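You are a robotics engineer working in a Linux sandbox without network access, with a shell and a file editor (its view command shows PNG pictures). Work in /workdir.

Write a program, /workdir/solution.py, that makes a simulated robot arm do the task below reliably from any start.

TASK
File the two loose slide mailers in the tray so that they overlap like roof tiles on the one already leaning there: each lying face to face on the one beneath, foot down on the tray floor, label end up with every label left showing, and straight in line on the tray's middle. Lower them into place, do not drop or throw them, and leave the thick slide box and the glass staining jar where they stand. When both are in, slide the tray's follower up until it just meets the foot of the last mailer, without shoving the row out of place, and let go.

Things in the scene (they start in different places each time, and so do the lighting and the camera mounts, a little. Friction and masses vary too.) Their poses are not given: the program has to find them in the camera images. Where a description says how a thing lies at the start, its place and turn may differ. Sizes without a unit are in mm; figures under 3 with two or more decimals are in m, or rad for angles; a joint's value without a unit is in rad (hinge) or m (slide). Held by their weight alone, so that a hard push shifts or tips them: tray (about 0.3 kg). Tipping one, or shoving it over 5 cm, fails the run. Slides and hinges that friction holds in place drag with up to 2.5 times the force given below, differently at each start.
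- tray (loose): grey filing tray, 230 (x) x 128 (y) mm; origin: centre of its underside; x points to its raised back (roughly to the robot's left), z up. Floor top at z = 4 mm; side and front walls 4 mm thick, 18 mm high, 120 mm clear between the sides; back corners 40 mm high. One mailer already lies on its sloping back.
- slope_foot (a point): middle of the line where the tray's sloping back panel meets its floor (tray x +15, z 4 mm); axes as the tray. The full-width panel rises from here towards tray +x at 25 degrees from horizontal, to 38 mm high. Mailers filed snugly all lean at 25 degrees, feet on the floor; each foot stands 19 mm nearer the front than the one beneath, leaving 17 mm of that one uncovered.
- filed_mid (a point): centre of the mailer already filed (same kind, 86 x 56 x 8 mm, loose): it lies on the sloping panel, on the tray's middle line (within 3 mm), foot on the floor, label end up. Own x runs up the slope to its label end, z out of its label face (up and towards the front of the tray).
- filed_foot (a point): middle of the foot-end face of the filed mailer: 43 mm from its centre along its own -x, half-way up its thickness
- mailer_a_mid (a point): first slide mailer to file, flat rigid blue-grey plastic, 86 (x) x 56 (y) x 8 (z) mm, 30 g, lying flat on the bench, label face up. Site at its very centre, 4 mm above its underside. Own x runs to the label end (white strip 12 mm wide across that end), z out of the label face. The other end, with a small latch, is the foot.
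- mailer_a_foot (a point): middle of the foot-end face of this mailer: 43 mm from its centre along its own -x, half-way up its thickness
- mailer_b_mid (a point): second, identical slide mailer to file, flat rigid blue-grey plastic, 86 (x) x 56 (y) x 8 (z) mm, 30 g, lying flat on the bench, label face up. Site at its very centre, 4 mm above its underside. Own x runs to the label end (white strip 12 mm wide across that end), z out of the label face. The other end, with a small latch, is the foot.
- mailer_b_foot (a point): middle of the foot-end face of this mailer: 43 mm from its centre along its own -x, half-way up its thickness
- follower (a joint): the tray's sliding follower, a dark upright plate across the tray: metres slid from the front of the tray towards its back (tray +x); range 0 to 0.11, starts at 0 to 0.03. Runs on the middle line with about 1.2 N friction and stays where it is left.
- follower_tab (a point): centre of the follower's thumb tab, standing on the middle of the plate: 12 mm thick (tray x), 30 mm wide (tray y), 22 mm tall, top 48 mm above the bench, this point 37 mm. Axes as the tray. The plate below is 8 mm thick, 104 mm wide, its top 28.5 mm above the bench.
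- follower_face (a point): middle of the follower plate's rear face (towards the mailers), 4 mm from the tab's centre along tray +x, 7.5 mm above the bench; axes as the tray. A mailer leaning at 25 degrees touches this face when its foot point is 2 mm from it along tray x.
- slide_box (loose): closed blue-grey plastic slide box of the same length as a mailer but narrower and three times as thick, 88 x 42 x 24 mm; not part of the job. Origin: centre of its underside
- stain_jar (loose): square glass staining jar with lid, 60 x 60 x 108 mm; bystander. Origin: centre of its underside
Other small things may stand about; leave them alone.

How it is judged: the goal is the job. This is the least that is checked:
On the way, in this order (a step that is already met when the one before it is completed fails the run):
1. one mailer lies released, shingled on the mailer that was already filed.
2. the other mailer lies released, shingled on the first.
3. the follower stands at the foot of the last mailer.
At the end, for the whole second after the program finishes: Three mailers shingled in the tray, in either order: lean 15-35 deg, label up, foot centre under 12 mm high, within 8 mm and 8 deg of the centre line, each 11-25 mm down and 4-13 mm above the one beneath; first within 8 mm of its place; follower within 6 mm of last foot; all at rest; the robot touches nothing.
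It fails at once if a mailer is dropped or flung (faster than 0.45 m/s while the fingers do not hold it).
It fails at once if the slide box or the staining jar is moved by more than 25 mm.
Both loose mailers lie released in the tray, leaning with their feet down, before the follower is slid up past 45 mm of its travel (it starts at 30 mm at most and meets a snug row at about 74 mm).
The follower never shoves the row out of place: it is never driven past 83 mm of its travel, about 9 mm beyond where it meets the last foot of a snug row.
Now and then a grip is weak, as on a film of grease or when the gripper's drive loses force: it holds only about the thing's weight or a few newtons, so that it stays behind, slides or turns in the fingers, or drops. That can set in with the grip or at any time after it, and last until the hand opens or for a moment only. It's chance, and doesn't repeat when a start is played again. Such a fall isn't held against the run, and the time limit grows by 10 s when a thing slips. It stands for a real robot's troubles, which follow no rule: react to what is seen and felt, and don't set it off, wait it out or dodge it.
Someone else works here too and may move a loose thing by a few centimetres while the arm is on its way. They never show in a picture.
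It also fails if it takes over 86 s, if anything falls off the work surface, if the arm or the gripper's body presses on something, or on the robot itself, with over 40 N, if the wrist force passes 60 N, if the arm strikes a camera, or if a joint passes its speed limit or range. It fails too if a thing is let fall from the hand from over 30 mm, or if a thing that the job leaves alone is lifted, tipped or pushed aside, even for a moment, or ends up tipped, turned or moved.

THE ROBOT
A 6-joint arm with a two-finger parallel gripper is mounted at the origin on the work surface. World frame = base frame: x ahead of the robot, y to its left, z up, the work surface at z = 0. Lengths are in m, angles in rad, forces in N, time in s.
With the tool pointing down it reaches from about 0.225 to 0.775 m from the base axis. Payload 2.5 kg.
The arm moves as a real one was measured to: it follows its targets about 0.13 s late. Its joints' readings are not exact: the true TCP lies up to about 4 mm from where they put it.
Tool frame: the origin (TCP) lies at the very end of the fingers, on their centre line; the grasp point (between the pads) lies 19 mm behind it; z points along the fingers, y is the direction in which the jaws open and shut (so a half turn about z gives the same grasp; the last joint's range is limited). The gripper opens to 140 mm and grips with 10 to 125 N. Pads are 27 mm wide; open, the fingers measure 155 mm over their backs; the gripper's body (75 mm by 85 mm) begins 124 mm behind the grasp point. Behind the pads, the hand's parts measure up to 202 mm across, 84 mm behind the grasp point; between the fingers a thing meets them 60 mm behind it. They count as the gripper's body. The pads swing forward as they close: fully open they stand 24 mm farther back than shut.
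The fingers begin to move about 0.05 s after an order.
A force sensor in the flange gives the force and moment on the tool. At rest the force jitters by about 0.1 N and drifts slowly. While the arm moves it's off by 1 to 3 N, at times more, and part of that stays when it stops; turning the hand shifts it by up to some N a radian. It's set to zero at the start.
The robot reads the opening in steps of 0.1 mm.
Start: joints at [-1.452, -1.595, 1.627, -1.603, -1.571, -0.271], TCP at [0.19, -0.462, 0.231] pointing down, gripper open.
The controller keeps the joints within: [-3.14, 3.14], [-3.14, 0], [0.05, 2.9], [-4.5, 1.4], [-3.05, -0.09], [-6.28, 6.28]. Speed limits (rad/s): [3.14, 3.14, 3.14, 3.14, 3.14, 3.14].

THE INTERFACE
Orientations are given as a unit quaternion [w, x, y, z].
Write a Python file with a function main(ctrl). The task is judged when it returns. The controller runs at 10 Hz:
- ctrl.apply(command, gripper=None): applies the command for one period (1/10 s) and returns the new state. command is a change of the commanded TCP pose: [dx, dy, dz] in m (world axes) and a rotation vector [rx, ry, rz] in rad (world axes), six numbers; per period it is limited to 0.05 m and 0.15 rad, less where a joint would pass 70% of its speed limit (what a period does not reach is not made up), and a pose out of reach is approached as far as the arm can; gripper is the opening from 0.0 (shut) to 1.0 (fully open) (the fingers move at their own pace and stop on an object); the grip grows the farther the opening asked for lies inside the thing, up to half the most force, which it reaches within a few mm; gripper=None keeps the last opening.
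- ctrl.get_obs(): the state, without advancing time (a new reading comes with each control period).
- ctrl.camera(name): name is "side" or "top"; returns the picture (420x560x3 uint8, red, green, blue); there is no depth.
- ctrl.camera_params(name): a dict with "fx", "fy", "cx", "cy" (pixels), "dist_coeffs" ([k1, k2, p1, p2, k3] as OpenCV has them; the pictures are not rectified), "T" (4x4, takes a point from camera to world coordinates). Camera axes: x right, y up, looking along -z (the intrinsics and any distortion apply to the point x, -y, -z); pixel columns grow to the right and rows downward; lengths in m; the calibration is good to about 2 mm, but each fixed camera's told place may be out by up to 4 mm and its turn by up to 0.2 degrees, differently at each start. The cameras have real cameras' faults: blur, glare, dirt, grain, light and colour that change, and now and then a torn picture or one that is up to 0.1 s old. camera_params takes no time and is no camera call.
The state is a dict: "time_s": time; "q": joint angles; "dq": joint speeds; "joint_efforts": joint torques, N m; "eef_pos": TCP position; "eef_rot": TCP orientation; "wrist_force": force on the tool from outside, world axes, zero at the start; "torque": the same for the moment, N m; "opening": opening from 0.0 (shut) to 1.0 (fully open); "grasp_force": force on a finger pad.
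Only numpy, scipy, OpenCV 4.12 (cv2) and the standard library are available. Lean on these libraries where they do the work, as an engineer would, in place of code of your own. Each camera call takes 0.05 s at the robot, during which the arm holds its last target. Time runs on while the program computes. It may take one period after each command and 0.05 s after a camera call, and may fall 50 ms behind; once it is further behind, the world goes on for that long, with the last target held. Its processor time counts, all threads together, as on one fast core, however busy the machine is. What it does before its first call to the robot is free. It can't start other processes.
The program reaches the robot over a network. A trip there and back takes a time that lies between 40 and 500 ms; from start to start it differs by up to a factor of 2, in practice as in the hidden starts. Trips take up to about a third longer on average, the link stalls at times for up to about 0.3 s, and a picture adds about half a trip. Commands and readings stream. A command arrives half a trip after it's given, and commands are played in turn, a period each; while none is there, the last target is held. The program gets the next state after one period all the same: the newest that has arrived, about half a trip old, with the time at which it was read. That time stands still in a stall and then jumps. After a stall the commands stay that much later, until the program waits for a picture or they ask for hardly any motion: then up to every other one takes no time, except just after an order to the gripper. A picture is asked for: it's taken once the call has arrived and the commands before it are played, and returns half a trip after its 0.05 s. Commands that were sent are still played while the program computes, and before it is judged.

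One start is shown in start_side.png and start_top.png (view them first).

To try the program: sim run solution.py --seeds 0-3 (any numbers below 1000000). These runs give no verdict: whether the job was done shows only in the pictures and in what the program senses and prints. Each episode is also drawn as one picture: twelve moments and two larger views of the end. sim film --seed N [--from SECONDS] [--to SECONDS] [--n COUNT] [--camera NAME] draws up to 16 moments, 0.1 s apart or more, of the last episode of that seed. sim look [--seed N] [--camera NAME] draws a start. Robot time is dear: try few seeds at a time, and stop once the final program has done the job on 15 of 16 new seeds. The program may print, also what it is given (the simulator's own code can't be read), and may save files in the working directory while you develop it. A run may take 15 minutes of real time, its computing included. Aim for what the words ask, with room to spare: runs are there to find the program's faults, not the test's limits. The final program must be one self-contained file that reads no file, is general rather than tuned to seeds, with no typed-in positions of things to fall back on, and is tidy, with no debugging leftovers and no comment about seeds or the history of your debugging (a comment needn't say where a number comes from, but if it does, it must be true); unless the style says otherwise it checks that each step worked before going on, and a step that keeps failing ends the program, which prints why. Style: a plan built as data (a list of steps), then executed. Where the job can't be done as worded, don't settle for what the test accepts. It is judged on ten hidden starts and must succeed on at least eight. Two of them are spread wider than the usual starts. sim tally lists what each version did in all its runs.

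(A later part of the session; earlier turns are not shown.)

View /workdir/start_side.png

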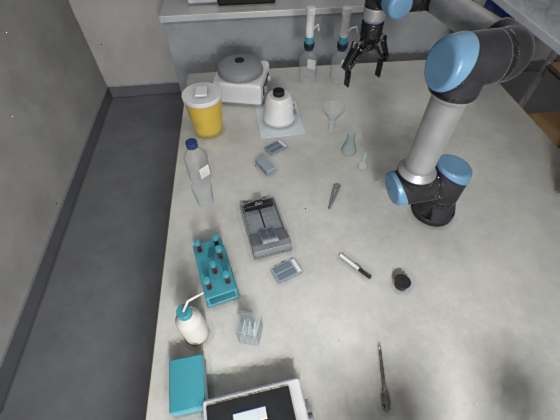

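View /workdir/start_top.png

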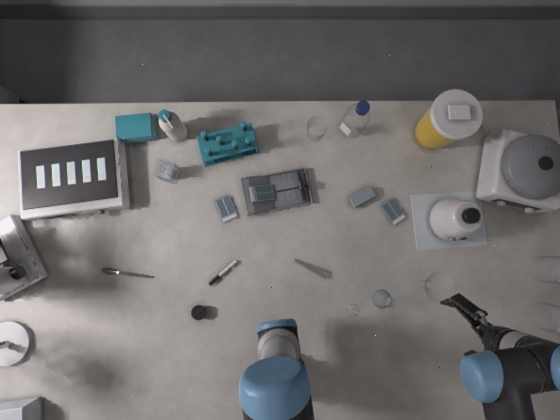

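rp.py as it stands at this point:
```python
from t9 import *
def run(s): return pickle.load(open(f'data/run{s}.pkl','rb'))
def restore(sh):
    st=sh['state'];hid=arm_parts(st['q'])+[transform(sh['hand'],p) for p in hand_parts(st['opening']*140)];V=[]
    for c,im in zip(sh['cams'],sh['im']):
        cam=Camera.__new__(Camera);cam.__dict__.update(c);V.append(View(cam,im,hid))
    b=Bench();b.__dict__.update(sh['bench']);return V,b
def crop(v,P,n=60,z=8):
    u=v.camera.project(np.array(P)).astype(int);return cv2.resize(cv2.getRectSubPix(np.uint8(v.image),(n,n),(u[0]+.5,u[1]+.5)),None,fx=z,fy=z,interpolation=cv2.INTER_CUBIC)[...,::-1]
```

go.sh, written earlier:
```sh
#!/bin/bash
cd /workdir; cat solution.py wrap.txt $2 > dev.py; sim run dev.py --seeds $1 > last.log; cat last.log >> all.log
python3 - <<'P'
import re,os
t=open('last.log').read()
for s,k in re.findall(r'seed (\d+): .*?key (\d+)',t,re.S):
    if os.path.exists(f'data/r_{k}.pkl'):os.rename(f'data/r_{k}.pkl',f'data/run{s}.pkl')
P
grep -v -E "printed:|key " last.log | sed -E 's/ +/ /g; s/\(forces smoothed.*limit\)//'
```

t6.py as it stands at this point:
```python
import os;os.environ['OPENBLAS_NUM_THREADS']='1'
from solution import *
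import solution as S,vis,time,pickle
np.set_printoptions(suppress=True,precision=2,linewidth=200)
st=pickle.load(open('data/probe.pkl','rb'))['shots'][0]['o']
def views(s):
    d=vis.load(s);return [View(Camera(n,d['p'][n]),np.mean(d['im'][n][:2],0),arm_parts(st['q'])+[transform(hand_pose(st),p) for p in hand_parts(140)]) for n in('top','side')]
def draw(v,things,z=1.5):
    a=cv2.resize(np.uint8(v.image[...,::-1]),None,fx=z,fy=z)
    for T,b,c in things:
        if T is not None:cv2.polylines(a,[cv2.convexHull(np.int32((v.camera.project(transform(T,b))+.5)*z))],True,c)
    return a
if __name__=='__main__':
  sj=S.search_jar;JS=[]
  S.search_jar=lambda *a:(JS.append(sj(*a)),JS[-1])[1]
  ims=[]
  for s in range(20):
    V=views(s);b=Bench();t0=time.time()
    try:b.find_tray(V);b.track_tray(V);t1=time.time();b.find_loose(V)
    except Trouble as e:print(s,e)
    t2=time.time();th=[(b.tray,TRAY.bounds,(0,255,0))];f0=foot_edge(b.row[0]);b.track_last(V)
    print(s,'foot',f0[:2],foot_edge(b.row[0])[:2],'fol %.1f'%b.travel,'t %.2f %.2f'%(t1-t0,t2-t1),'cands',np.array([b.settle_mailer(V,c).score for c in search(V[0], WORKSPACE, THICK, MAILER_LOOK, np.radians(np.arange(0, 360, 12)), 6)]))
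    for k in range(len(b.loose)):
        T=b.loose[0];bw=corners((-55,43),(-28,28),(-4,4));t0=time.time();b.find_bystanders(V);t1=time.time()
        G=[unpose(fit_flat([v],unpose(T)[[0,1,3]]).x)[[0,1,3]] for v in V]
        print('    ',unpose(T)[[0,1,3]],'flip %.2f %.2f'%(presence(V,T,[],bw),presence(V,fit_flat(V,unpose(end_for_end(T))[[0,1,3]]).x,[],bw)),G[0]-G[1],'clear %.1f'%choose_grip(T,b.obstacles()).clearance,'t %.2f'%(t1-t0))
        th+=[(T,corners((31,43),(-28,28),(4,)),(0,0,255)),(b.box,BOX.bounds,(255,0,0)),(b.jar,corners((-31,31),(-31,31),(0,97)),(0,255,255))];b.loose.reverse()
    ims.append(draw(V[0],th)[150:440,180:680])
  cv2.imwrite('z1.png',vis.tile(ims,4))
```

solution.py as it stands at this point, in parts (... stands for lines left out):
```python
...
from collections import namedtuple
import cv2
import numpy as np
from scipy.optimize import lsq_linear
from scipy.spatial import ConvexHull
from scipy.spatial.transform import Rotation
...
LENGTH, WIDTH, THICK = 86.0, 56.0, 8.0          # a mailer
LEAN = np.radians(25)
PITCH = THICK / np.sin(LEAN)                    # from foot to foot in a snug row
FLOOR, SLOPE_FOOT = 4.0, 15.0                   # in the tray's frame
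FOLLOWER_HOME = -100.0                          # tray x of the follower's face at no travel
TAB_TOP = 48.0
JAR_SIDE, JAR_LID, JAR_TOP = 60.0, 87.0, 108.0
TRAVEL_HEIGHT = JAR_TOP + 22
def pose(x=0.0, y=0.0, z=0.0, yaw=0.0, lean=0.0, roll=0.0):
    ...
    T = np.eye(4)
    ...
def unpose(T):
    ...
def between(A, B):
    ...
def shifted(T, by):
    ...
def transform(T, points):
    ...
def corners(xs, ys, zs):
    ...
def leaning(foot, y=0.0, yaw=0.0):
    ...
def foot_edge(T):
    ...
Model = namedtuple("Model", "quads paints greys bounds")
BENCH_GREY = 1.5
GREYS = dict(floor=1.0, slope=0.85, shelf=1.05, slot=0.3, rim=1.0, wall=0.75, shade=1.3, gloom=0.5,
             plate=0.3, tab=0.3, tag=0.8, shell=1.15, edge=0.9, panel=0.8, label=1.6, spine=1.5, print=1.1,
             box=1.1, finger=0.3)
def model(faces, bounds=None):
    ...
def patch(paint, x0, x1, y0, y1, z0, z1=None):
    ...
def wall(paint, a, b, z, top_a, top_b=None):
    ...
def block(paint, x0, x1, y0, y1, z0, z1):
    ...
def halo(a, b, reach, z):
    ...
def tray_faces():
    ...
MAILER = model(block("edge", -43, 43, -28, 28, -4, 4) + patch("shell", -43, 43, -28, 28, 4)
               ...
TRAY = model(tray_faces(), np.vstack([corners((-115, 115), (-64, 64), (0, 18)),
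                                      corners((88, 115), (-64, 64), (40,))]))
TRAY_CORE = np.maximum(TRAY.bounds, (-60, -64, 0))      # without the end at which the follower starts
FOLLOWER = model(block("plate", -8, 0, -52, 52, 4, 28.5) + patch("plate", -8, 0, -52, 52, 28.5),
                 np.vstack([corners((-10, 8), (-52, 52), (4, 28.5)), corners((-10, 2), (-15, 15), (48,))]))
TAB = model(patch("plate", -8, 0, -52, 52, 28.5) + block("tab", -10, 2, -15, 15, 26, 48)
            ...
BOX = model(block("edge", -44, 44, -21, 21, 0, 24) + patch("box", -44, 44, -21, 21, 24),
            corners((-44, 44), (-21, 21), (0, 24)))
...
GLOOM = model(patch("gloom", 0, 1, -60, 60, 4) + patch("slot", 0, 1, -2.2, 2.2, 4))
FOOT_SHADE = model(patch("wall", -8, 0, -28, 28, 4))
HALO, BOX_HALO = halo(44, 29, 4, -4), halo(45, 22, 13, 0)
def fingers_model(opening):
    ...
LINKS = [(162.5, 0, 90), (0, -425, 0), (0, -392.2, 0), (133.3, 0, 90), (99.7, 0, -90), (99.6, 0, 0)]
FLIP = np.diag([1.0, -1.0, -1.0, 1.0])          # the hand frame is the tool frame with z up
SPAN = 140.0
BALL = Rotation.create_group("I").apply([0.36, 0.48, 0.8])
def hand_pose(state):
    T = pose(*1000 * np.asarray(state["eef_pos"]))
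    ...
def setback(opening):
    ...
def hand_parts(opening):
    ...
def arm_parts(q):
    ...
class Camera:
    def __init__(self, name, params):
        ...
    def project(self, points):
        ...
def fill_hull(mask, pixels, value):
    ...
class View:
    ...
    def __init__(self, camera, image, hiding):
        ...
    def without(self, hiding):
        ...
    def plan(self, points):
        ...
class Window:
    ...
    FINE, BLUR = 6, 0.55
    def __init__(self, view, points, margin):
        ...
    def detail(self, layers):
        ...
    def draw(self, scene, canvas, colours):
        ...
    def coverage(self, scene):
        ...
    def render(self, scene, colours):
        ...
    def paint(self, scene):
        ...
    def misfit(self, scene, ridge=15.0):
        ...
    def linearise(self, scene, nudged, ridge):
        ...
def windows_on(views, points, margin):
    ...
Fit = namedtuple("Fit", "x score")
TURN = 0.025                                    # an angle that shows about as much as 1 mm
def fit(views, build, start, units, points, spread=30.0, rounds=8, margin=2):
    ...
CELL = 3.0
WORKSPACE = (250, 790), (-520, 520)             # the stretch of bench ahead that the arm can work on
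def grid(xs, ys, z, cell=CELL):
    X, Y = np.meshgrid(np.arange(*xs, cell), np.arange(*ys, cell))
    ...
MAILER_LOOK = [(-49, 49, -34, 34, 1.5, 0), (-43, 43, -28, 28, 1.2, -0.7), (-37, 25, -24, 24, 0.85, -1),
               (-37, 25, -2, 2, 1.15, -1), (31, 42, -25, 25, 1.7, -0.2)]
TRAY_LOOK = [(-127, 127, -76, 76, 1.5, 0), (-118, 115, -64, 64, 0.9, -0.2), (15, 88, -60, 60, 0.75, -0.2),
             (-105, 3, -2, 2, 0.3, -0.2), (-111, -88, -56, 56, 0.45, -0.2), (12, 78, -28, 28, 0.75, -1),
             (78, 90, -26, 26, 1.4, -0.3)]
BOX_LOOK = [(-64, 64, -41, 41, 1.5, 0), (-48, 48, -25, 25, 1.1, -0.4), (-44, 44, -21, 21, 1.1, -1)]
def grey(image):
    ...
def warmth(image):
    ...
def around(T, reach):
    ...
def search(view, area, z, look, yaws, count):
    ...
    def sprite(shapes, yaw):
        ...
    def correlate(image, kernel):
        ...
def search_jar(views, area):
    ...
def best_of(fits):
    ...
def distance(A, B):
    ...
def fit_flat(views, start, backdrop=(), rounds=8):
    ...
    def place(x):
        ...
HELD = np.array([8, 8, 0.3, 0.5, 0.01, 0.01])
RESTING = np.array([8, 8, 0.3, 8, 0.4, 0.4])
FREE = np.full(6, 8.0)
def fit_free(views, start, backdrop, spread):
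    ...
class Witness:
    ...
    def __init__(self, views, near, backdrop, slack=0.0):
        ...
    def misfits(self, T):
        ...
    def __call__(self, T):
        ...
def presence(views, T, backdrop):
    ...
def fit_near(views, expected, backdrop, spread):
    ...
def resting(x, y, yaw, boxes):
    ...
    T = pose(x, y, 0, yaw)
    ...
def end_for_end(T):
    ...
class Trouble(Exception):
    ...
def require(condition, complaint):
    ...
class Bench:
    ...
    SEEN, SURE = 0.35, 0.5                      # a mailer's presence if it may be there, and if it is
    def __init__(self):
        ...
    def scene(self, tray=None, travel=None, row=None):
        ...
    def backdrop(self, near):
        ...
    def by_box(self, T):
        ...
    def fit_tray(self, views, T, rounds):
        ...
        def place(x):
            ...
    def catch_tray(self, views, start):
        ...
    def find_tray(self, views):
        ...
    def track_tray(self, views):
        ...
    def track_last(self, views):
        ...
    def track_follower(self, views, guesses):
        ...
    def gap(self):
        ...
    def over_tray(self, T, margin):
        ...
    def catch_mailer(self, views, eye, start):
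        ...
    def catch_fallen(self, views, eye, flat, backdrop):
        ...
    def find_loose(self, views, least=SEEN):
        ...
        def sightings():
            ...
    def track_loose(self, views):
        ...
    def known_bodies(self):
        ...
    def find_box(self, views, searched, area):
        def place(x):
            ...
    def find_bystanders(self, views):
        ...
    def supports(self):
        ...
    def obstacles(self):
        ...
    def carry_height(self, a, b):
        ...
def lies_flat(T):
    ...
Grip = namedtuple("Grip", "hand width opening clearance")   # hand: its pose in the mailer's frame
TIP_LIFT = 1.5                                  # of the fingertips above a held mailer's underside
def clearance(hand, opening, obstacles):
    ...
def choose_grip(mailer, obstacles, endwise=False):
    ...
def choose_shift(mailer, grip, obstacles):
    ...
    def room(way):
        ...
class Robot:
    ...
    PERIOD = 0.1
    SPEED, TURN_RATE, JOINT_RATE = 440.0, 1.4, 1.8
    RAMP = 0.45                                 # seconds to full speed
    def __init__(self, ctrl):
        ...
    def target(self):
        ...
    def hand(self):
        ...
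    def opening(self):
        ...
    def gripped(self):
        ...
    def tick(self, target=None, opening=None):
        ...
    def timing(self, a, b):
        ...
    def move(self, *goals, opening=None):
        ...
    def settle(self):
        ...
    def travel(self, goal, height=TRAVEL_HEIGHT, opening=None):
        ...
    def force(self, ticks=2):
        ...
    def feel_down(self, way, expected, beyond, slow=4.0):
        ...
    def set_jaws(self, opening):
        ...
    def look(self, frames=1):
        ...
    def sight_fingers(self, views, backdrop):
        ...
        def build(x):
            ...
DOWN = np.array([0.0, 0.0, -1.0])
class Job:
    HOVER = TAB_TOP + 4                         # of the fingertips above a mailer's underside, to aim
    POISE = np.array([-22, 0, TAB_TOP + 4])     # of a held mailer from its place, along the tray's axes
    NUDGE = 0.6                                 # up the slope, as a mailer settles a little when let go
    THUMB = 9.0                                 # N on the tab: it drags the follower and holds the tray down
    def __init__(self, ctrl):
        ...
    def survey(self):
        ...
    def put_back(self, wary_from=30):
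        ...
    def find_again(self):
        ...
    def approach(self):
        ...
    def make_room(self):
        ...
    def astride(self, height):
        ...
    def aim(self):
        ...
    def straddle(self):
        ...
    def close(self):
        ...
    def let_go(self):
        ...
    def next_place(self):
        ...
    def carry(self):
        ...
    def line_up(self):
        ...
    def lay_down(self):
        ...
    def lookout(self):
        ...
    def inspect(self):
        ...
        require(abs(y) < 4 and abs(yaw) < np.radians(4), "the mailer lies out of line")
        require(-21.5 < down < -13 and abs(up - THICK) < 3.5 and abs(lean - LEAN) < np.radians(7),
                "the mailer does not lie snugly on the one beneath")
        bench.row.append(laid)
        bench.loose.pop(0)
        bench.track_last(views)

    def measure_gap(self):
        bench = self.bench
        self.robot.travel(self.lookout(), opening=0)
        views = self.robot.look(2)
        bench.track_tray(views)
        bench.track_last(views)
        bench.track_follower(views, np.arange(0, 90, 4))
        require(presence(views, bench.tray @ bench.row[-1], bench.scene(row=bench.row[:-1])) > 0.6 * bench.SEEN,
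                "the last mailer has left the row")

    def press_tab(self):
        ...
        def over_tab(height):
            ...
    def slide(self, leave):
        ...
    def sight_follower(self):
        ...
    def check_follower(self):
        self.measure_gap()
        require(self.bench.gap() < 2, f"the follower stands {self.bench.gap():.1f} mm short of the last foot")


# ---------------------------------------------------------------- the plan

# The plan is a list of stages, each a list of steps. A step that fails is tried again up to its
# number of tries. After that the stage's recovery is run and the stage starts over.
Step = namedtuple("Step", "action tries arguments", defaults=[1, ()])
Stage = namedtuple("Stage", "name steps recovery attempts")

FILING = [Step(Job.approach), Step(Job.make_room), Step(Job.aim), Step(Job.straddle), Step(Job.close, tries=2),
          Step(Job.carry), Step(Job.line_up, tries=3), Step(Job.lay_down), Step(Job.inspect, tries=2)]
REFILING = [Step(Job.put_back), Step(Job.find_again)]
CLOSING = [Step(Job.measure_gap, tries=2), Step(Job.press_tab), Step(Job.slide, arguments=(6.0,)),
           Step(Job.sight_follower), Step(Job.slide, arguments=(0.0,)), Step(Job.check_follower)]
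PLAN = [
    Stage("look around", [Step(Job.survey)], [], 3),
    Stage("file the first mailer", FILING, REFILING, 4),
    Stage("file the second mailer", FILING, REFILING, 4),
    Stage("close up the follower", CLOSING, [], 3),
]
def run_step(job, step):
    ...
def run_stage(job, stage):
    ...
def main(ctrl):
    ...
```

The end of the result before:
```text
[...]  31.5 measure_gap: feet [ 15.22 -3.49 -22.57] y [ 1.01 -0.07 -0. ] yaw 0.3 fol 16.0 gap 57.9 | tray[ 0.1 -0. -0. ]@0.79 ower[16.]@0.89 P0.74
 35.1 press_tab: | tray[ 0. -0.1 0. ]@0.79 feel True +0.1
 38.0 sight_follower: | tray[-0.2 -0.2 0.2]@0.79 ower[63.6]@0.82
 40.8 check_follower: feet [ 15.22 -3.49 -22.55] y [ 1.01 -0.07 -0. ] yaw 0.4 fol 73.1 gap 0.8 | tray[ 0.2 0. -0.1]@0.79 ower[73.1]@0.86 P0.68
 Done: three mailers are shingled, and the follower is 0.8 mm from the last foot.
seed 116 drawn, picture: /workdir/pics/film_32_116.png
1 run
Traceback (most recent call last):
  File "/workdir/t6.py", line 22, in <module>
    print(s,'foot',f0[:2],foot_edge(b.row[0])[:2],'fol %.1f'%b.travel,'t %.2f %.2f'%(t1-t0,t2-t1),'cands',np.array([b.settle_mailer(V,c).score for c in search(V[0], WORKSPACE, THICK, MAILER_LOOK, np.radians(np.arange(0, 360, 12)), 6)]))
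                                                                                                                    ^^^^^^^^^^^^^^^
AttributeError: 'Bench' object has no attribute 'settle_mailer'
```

```bash
cd /workdir; cat > shove.py <<'E'
from rp import *
import sys
from scipy.optimize import minimize_scalar
def shift(va,vb,T):
    G=grid((27,45),(-20,20),4,1.);a=grey(va.plan(transform(T,G))[0]).ravel()
    return minimize_scalar(lambda d:-np.corrcoef(a,grey(vb.plan(transform(T@pose(d),G))[0]).ravel())[0,1],bounds=(-5,5),method='bounded').x
if __name__=='__main__':
  for s in sys.argv[1:]:
    R=run(s)['shots'];A,b=restore([x for x in R if x['step']=='measure_gap'][0]);B,_=restore(R[-1])
    print(s,[np.array([shift(u,v,b.tray@T) for T in b.row]).round(1) for u,v in zip(A,B)])
E
python3 shove.py 1 2 3 4 122 132 116; sed -i 's/b.settle_mailer(V,c)/b.catch_mailer(V,V[0].camera.T[:3,3],c)/; s/WORKSPACE, THICK, MAILER_LOOK, np.radians(np.arange(0, 360, 12)), 6/WORKSPACE, THICK, MAILER_LOOK, np.radians(np.arange(0, 360, 12)), 5/' t6.py; python3 t6.py | grep -E "^[0-9]"
```

```text
1 [array([-0. ,  0.1,  0.4]), array([0. , 0. , 0.5])]
2 [array([-0.,  1.,  1.]), array([0.3, 0.2, 0.2])]
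3 [array([0.1, 0.6, 2. ]), array([ 0.3,  0.8, -2.6])]
4 [array([0.1, 0.1, 1.9]), array([ 0.3, -0. ,  1.1])]
122 [array([0. , 1.2, 1.2]), array([0. , 1.1, 0.7])]
132 [array([0. , 0.6, 0.5]), array([0.1, 0.5, 0.5])]
116 [array([ 0., -0., -0.]), array([0.3, 0. , 0. ])]
0 foot [14.57  1.09] [15.48  1.24] fol 20.5 t 0.61 0.24 cands [ 0.81  0.82 -1.82  0.12  0.19]
Traceback (most recent call last):
  File "/workdir/t6.py", line 25, in <module>
    G=[unpose(fit_flat([v],unpose(T)[[0,1,3]]).x)[[0,1,3]] for v in V]
              ^^^^^^^^^^^^^^^^^^^^^^^^^^^^^^^^^^
AttributeError: 'numpy.ndarray' object has no attribute 'x'
```

```bash
cd /workdir; sed -i 's/arguments=(0.0,)/arguments=(0.6,)/' solution.py; sed -i 's/\[\[0,1,3\]\]).x)/[[0,1,3]]))/; s/\[\[0,1,3\]\]).x,/[[0,1,3]]),/; s/presence(V,T,\[\],bw)/Witness(V,T,[],12)(T)/; s/presence(V,fit_flat\(.*\),\[\],bw)/Witness(V,T,[],12)(fit_flat\1)/' t6.py; python3 t6.py | grep -E "^[0-9]"; ./go.sh 5-10 | grep -v -E "carry: \||press_tab|close: \| jaw 53.5|drawn|measure_gap:"; python3 shove.py 5 6 7 8 9 10
```

```text
0 foot [14.57  1.09] [15.48  1.24] fol 20.5 t 0.65 0.23 cands [ 0.81  0.82 -1.82  0.12  0.19]
1 foot [15.41  0.22] [15.43 -0.53] fol 14.1 t 0.61 0.30 cands [ 0.64  0.72 -0.67  0.27  0.18]
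2 foot [15.7   0.47] [16.32  0.53] fol 1.8 t 0.54 0.25 cands [ 0.78  0.77  0.34  0.14 -1.02]
3 foot [15.5  -0.37] [16.12 -0.56] fol 2.4 t 0.69 0.24 cands [ 0.73  0.66 -1.36  0.2  -0.66]
4 foot [15.61 -1.09] [16.48 -1.31] fol 4.7 t 0.64 0.32 cands [ 0.8   0.76 -0.62  0.12  0.19]
5 foot [14.78 -1.22] [15.22 -1.34] fol 1.4 t 0.65 0.29 cands [ 0.76  0.6   0.24 -0.83  0.12]
6 foot [15.04  0.64] [15.77  0.66] fol 9.2 t 0.66 0.27 cands [ 0.72  0.73 -1.84  0.14  0.22]
7 foot [13.89  1.75] [14.63  2.12] fol 22.7 t 0.81 0.34 cands [ 0.76  0.79 -0.8   0.79  0.23]
8 foot [14.92 -0.35] [15.7  -0.73] fol 10.4 t 0.61 0.28 cands [ 0.82  0.66 -0.33  0.31  0.25]
9 foot [15.37  2.27] [15.81  2.4 ] fol 27.4 t 0.81 0.32 cands [ 0.73  0.65 -0.89  0.41 -0.56]
10 foot [15.32 -2.73] [16.06 -2.82] fol 24.2 t 0.80 0.32 cands [ 0.72  0.73 -0.95 -1.11  0.11]
11 foot [15.11  1.87] [15.48  2.11] fol 2.5 t 0.79 0.32 cands [ 0.88  0.82 -0.9   0.87  0.15]
12 foot [15.14 -1.  ] [15.59 -1.39] fol 2.4 t 0.55 0.21 cands [ 0.61  0.78 -0.79  0.19  0.07]
13 foot [14.54  2.3 ] [14.97  2.47] fol -0.6 t 0.75 0.30 cands [ 0.84  0.84 -1.14  0.43  0.16]
14 foot [15.3   1.34] [16.07  0.45] fol 20.5 t 0.77 0.34 cands [ 0.74  0.77  0.35 -1.76  0.12]
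15 foot [15.63 -2.  ] [16.25 -2.47] fol 11.5 t 0.80 0.33 cands [ 0.81  0.81 -1.42  0.25  0.26]
16 foot [14.99 -2.15] [15.67 -2.71] fol 23.8 t 0.77 0.32 cands [ 0.82  0.63 -0.99  0.27  0.2 ]
17 foot [14.75 -0.88] [15.76 -0.97] fol 16.5 t 0.76 0.32 cands [ 0.8   0.85 -2.56  0.24  0.11]
18 foot [15.36 -0.26] [16.15 -0.37] fol 16.9 t 0.81 0.31 cands [ 0.72  0.76 -0.58  0.46 -1.16]
19 foot [14.97  0.44] [15.44  0.64] fol 14.8 t 0.80 0.33 cands [ 0.79  0.78 -1.45  0.16  0.17]
seed 5: ran (42.87 s, 1.91 s of it while the program computed)
 peaks : {'wrist_N': 11.13, 'joint_speed': 0.37}
 0.4 survey: tray[550.6 153.7 81.6] foot[14.8 -1.21] fol 1.5 [ 546. -258.1 4. 31.2 -0. 0. ] [481.9 391.3 4. 131.6 -0. 0. ] | ower[1.5]@0.79 tray[-0.4 0.2 0. ]@0.74
 4.2 approach: moved 0.4 open 76.0 dx 0 clear 35.5 | P0.86
 5.3 aim: moved 1.9 open 76.0 dx 0 clear 35.5 | P0.93 gers[-2.1 3.9]@0.93
 8.3 straddle: off[-2.07 3.87 -2.4 ] | feel True -2.4
 11.8 line_up: off[-2.29 2.48 -2.4 ] | tray[ 0.2 1.1 -0.7]@0.70 near[-2.5 0. 1.4 -0.7 0. -0.3] P0.72
 15.9 lay_down: | feel True -0.4 jaw 67.9/0N
 16.1 inspect: feet [14.8 -4.17] y [-1.17 -0.03] yaw -0.5 fol 1.5 gap 90.8 | tray[-0.4 -0.8 0.7]@0.70 near[-0.9 -0. -0.1 -0.5 -1.8 0.2] P0.71 P0.71
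 18.0 approach: moved 0.5 open 76.0 dx 0 clear 87.8 | P0.59
 19.1 aim: moved 0.4 open 76.0 dx 0 clear 87.8 | P0.55 gers[ 1.4 -4.2]@0.66
 22.6 straddle: off[-0.87 -1.68 -2.61] | feel True -0.2
 25.9 line_up: off[-1.57 -0.24 -2.61] | tray[ 0.4 0.8 -0.6]@0.72 near[ 2.4 1.8 -1. -0.6 0. -0.3] P0.68
 30.6 lay_down: | feel True +1.9 jaw 67.9/0N
 30.9 inspect: feet [ 14.8 -4.17 -23.35] y [-1.17 -0.03 0.3 ] yaw -0.1 fol 1.5 gap 71.7 | tray[ 0. -0.6 0.4]@0.70 near[-1.4 0.3 0.1 -0.3 -2.3 0.1] P0.71 P0.71
 38.6 sight_follower: | tray[-0.1 -0.3 0.3]@0.74 ower[65.3]@0.75
 41.4 check_follower: feet [ 14.8 -4.17 -23.38] y [-1.17 -0.03 0.4 ] yaw 0.1 fol 72.0 gap 1.2 | tray[ 0.2 0.3 -0.3]@0.74 ower[72.]@0.71 P0.64
 Done: three mailers are shingled, and the follower is 1.2 mm from the last foot.
seed 6: ran (43.35 s, 1.71 s of it while the program computed)
 peaks : {'wrist_N': 12.71, 'joint_speed': 0.51}
 0.4 survey: tray[672.2 -99.3 84.9] foot[15.03 0.71] fol 9.2 [ 496.6 -264.7 4. -135.9 -0. 0. ] [ 502.5 -371.4 4. 34.8 -0. 0. ] | ower[9.2]@0.83 tray[-0.7 -0. -0. ]@0.75
 4.0 approach: moved 1.5 open 76.0 dx 0 clear 10.4 | P0.74
 5.1 aim: moved 0.3 open 76.0 dx 0 clear 10.4 | P0.70 gers[-3.6 3.1]@0.93
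 8.0 straddle: off[-3.55 3.11 -2.63] | feel True -2.6
 11.3 line_up: off[-3.18 3.06 -2.63] | tray[ 0.1 -1.1 0.6]@0.72 near[ 0. -0.7 0.1 0.3 0. 0.2] P0.77
 15.5 lay_down: | feel True -0.0 jaw 67.9/0N
 15.7 inspect: feet [15.03 -3.46] y [ 1.34 -0.82] yaw 0.3 fol 9.2 gap 83.8 | tray[-0.6 1.1 -0.6]@0.73 near[-0.3 -0.6 0.8 -0.1 -2.6 -0.3] P0.70 P0.70
 18.9 approach: moved 0.6 open 76.0 dx 0 clear 99.1 | P0.70
 20.0 aim: moved 0.4 open 76.0 dx 0 clear 99.1 | P0.74 gers[-0.6 -3. ]@0.94
 23.7 straddle: off[-3.76 0.07 -2.36] | feel True +0.3
 27.9 line_up: off[-3.26 0.7 -2.36] | tray[ 0.6 -0.7 0.5]@0.75 near[ 1.2 -0.9 -0.7 0.3 -0. 0.1] P0.76
 31.6 lay_down: | feel True -1.1 jaw 67.9/0N
 31.9 inspect: feet [ 15.03 -3.46 -23.44] y [ 1.34 -0.82 -0.21] yaw 0.5 fol 9.2 gap 63.7 | tray[ 0.2 0.7 -0.4]@0.73 near[-0.2 0. 2. 0.6 -1.8 -1.4] P0.67 P0.67
 39.2 sight_follower: | tray[-0.1 -0.2 0.2]@0.75 ower[65.4]@0.74
 41.9 check_follower: feet [ 15.03 -3.46 -23.42] y [ 1.34 -0.82 0.04] yaw 0.1 fol 72.2 gap 1.0 | tray[-0.1 0.1 0. ]@0.77 ower[72.2]@0.73 P0.62
 Done: three mailers are shingled, and the follower is 1.0 mm from the last foot.
seed 7: ran (54.54 s, 2.14 s of it while the program computed)
 peaks : {'wrist_N': 13.89, 'joint_speed': 0.42}
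 0.5 survey: tray[539.4 14.1 78.9] foot[13.92 1.72] fol 22.7 [ 577.5 -306.4 4. -56. -0. 0. ] [ 559.4 278.4 4. -123.9 -0. 0. ] | ower[22.7]@0.87 tray[-0.5 -0.1 -0.2]@0.77
 3.9 approach: moved 0.7 open 76.0 dx 0 clear 24.4 | P0.82
 5.1 aim: moved 0.3 open 76.0 dx 0 clear 24.4 | P0.90 gers[-1.9 1.5]@0.94
 8.2 straddle: off[-1.86 1.51 -2.72] | feel True -2.7
 12.6 line_up: off[-2.36 0.61 -2.72] | tray[-0.1 0.1 -0.1]@0.74 near[-1.7 0.6 1. 0.3 -0. 0.1] P0.72
 16.5 lay_down: | feel True -1.1 jaw 67.9/0N
 16.9 inspect: feet [13.92 -5.85] y [2.38 0.58] yaw 0.2 fol 22.7 gap 67.9 | tray[-0.4 -0.1 0. ]@0.77 near[-0.9 0.6 0.6 -0.2 -3.8 -1. ] P0.70 P0.70
 20.2 approach: moved 0.4 open 76.0 dx 0 clear 71.1 | P0.88
 21.3 aim: moved 0.4 open 76.0 dx 0 clear 71.1 | P0.73 gers[-0.1 -3.2]@0.86
 25.2 straddle: off[-2.42 -2.56 -2.41] | feel True +0.3
 30.2 line_up: off[-2.54 -0.76 -2.41] | tray[ 0.7 0.1 -0.1]@0.77 near[ 3.2 0.9 -1.3 0.5 0. 0.2] P0.72
 34.2 lay_down: | feel True -0.5 jaw 67.9/0N
 34.5 inspect: feet [ 13.92 -5.85 -25.65] y [2.38 0.58 0.4 ] yaw -0.4 fol 22.7 gap 48.1 | tray[-0.1 -0.1 0.1]@0.77 near[-1.5 0.4 0.4 -0.6 -3.8 -0.6] P0.69 P0.69
 41.6 sight_follower: | tray[-0.1 -0. 0. ]@0.76 ower[64.]@0.80
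 44.7 s, check_follower: the follower stands 2.3 mm short of the last foot
 44.7 check_follower: feet [ 13.92 -5.85 -25. ] y [2.38 0.58 0.82] yaw -0.0 fol 69.3 gap 2.3 | tray[ 0.1 0.1 -0. ]@0.75 ower[69.3]@0.73 P0.60
 50.3 sight_follower: | tray[0. 0. 0.]@0.73 ower[69.4]@0.61
 53.1 check_follower: feet [ 13.92 -5.85 -24.29] y [2.38 0.58 0.93] yaw 0.2 fol 70.5 gap 1.7 | tray[ 0.4 0. -0. ]@0.74 ower[70.5]@0.70 P0.62
 Done: three mailers are shingled, and the follower is 1.7 mm from the last foot.
seed 8: ran (59.01 s, 2.88 s of it while the program computed)
 peaks : {'wrist_N': 15.86, 'joint_speed': 0.34}; upsets: ['mailer_a was moved 16 mm at 13.9 s']
 0.4 survey: tray[554.6 113.8 101.3] foot[14.6 -0.49] fol 10.3 [ 598.4 -386.6 4. -11.5 -0. 0. ] [ 385.1 252.6 4. -154. -0. 0. ] | ower[10.3]@0.80 tray[-0.8 0.1 0.1]@0.84
 3.7 approach: moved 0.7 open 76.0 dx 0 clear 96.9 | P0.80
 4.8 aim: moved 0.1 open 76.0 dx 0 clear 96.9 | P0.87 gers[-3.2 -2.3]@0.92
 7.8 straddle: off[-3.2 -2.32 -2.76] | feel True -2.8
 11.6 line_up: off[-3.27 -2.6 -2.76] | tray[-0. -0.2 0.2]@0.82 near[-0.4 0.2 0.3 0.1 0. 0. ] P0.59
 15.8 lay_down: | feel True +0.1 jaw 67.9/0N
 16.0 inspect: feet [14.6 -4.43] y [-0.47 -0.11] yaw 0.0 fol 10.3 gap 81.9 | tray[-0.2 0.3 -0.1]@0.84 near[ 1.3 -0.1 0.5 -0. -4.6 0.5] P0.63 P0.63
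 18.7 approach: moved 16.1 open 76.0 dx 0 clear 41.2 | P0.30 P0.07 P0.69 P0.16
 20.1 aim: moved 0.7 open 76.0 dx 0 clear 41.2 | P0.66 gers[ 0.2 -3.5]@0.78
 23.8 straddle: off[-3.04 -6.09 -2.29] | feel True +0.5
 27.6 line_up: off[-3.5 -3.39 -2.29] | tray[ 0.8 -0.3 0.2]@0.80 near[ 5.1 -0.2 -2. -0. 0. -0. ] P0.64
 31.5 lay_down: | feel True -0.5 jaw 67.9/0N
 31.8 inspect: feet [ 14.6 -4.43 -25.58] y [-0.47 -0.11 -0.23] yaw 1.1 fol 10.3 gap 60.2 | tray[-0.2 0.3 -0.2]@0.82 near[-0.5 -0.2 2.4 1.3 -3.1 0.9] P0.70 P0.70
 39.0 sight_follower: | tray[-1. -0.3 0.2]@0.78 ower[63.6]@0.63
 41.7 s, check_follower: the follower stands 3.0 mm short of the last foot
 41.7 check_follower: feet [ 14.6 -4.43 -24.95] y [-0.47 -0.11 -0.08] yaw 1.3 fol 68.0 gap 3.0 | tray[ 0.4 0.3 -0.1]@0.78 ower[68.]@0.64 P0.60
 47.0 sight_follower: | tray[-0.1 -0. 0. ]@0.79 ower[67.9]@0.49
 49.6 s, check_follower: the follower stands 2.9 mm short of the last foot
 49.6 check_follower: feet [ 14.6 -4.43 -24.17] y [-0.47 -0.11 -0.43] yaw 0.8 fol 69.2 gap 2.9 | tray[ 0.4 0.2 -0.1]@0.77 ower[69.2]@0.65 P0.60
 54.9 sight_follower: | tray[-0.1 -0.1 0.1]@0.79 ower[69.7]@0.48
 57.5 s, check_follower: the follower stands 2.6 mm short of the last foot
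 57.5 check_follower: feet [ 14.6 -4.43 -23.49] y [-0.47 -0.11 -0.7 ] yaw 0.6 fol 70.3 gap 2.6 | tray[ 0.3 0.4 -0.2]@0.78 ower[70.3]@0.66 P0.59
 Stopped: could not close up the follower, because the follower stands 2.6 mm short of the last foot.
seed 9: ran (41.06 s, 1.95 s of it while the program computed)
 peaks : {'wrist_N': 12.68, 'joint_speed': 0.37}; upsets: ['mailer_a was moved 22 mm at 3.7 s']
 0.4 survey: tray[633. 53.3 101.2] foot[15.38 2.23] fol 27.4 [ 539.7 -214.6 4. 68.8 -0. 0. ] [ 476.5 -380.6 4. -69.6 -0. 0. ] | ower[27.4]@0.82 tray[-0.5 0. -0.4]@0.73
 3.3 approach: moved 2.8 open 76.0 dx 0 clear 91.5 | P0.71
 4.4 aim: moved 1.0 open 76.0 dx 0 clear 91.5 | P0.67 gers[ 3.5 10.3]@0.90
 7.5 straddle: off[ 3.5 10.35 -2.51] | feel True -2.5
 12.1 line_up: off[ 2.21 7.37 -2.51] | tray[ 0.1 -0. 0. ]@0.65 near[-4.8 3.7 2.3 -0.2 0. -0.1] P0.78
 16.0 lay_down: | feel True -1.2 jaw 67.9/0N
 16.3 inspect: feet [15.38 -4.33] y [1.9 0.35] yaw -0.1 fol 27.4 gap 64.8 | tray[-0.2 0. -0.1]@0.69 near[-1.5 0.4 0.4 -0.1 -0.8 0.3] P0.67 P0.67
 18.1 approach: moved 20.1 open 76.0 dx 0 clear 155.3 | P0.39 P0.90 P0.08
 19.4 aim: moved 0.6 open 76.0 dx 0 clear 155.3 | P0.83 gers[-0.1 -2.5]@0.93
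 23.0 straddle: off[ 2.12 4.89 -2.48] | feel True +0.0
 26.2 line_up: off[ 1.65 4.81 -2.48] | tray[0.5 0.1 0. ]@0.68 near[ 0. 1. -0.1 -0.4 0. -0.2] P0.72
 29.9 lay_down: | feel True -1.2 jaw 67.9/0N
 30.1 inspect: feet [ 15.38 -4.33 -24.49] y [1.9 0.35 0.81] yaw 0.5 fol 27.4 gap 44.5 | tray[-0.2 0.1 -0. ]@0.71 near[-2.1 0.8 0.5 0.3 -0.8 1.5] P0.65 P0.65
 36.9 sight_follower: | tray[-0.1 0. -0.2]@0.71 ower[65.1]@0.74
 39.6 check_follower: feet [ 15.38 -4.33 -24.37] y [1.9 0.35 0.74] yaw 1.2 fol 70.9 gap 0.8 | tray[-0. 0. 0.1]@0.72 ower[70.9]@0.77 P0.58
 Done: three mailers are shingled, and the follower is 0.8 mm from the last foot.
seed 10: ran (46.54 s, 1.49 s of it while the program computed)
 peaks : {'wrist_N': 17.08, 'joint_speed': 0.58}
 0.5 survey: tray[669.5 51.4 75.7] foot[15.29 -2.72] fol 24.2 [ 442.6 292.9 4. -158.2 -0. 0. ] [ 594.3 -225.5 4. 157.9 -0. 0. ] | ower[24.2]@0.83 tray[-0.5 0.2 0.1]@0.74
 4.5 approach: moved 1.0 open 76.0 dx 0 clear 98.7 | P0.88
 5.6 aim: moved 0.3 open 76.0 dx 0 clear 98.7 | P0.86 gers[-2.3 5.8]@0.92
 8.8 straddle: off[-2.28 5.81 -2.57] | feel True -2.6
 14.8 line_up: off[-2.17 4.33 -2.57] | tray[0.1 0.1 0. ]@0.74 near[-2.5 -0.9 1.2 -0.1 -0. -0.1] P0.76
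 18.8 lay_down: | feel True -0.8 jaw 67.9/0N
 19.0 inspect: feet [15.29 -3.73] y [-1.7 0.5] yaw 0.0 fol 24.2 gap 68.6 | tray[-0.5 0.2 0.2]@0.74 near[-0.7 0.6 0.8 -0.5 -3. -0.2] P0.69 P0.69
 21.9 approach: moved 0.6 open 76.0 dx 0 clear 162.5 | P0.80
 23.1 aim: moved 0.3 open 76.0 dx 0 clear 162.5 | P0.68 gers[ 0.1 -5.2]@0.75
 26.9 straddle: off[-2.1 -0.82 -2.32] | feel True +0.2
 31.0 line_up: off[-2.5 1.03 -2.32] | tray[ 0.6 0. -0.1]@0.75 near[ 3.1 1.7 -1.4 -0. 0. -0. ] P0.74
 35.0 lay_down: | feel True -1.2 jaw 67.9/0N
 35.2 inspect: feet [ 15.29 -3.73 -23.96] y [-1.7 0.5 -0.2] yaw 0.5 fol 24.2 gap 48.2 | tray[ 0. 0.2 -0. ]@0.75 near[-1.3 0.1 1.4 -0.4 -2.4 1.3] P0.70 P0.70
 42.2 sight_follower: | tray[-0.2 0. -0.2]@0.75 ower[65.8]@0.73
 45.1 check_follower: feet [ 15.29 -3.73 -23.46] y [-1.7 0.5 0.01] yaw 0.2 fol 71.7 gap 1.4 | tray[0.5 0.2 0. ]@0.74 ower[71.7]@0.72 P0.62
 Done: three mailers are shingled, and the follower is 1.4 mm from the last foot.
6 run
5 [array([-0.,  0.,  0.]), array([-0., -0., -0.])]
6 [array([-0.1,  0. , -0. ]), array([ 0. , -0. ,  0.3])]
7 [array([0. , 1.1, 1.5]), array([0.6, 3. , 0. ])]
8 [array([0. , 0.1, 1.8]), array([-0.1,  0.2,  1.3])]
9 [array([-0.,  0., -0.]), array([ 0.,  0., -0.])]
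10 [array([ 0. , -0. ,  0.1]), array([-0.2, -0. , -0. ])]
```

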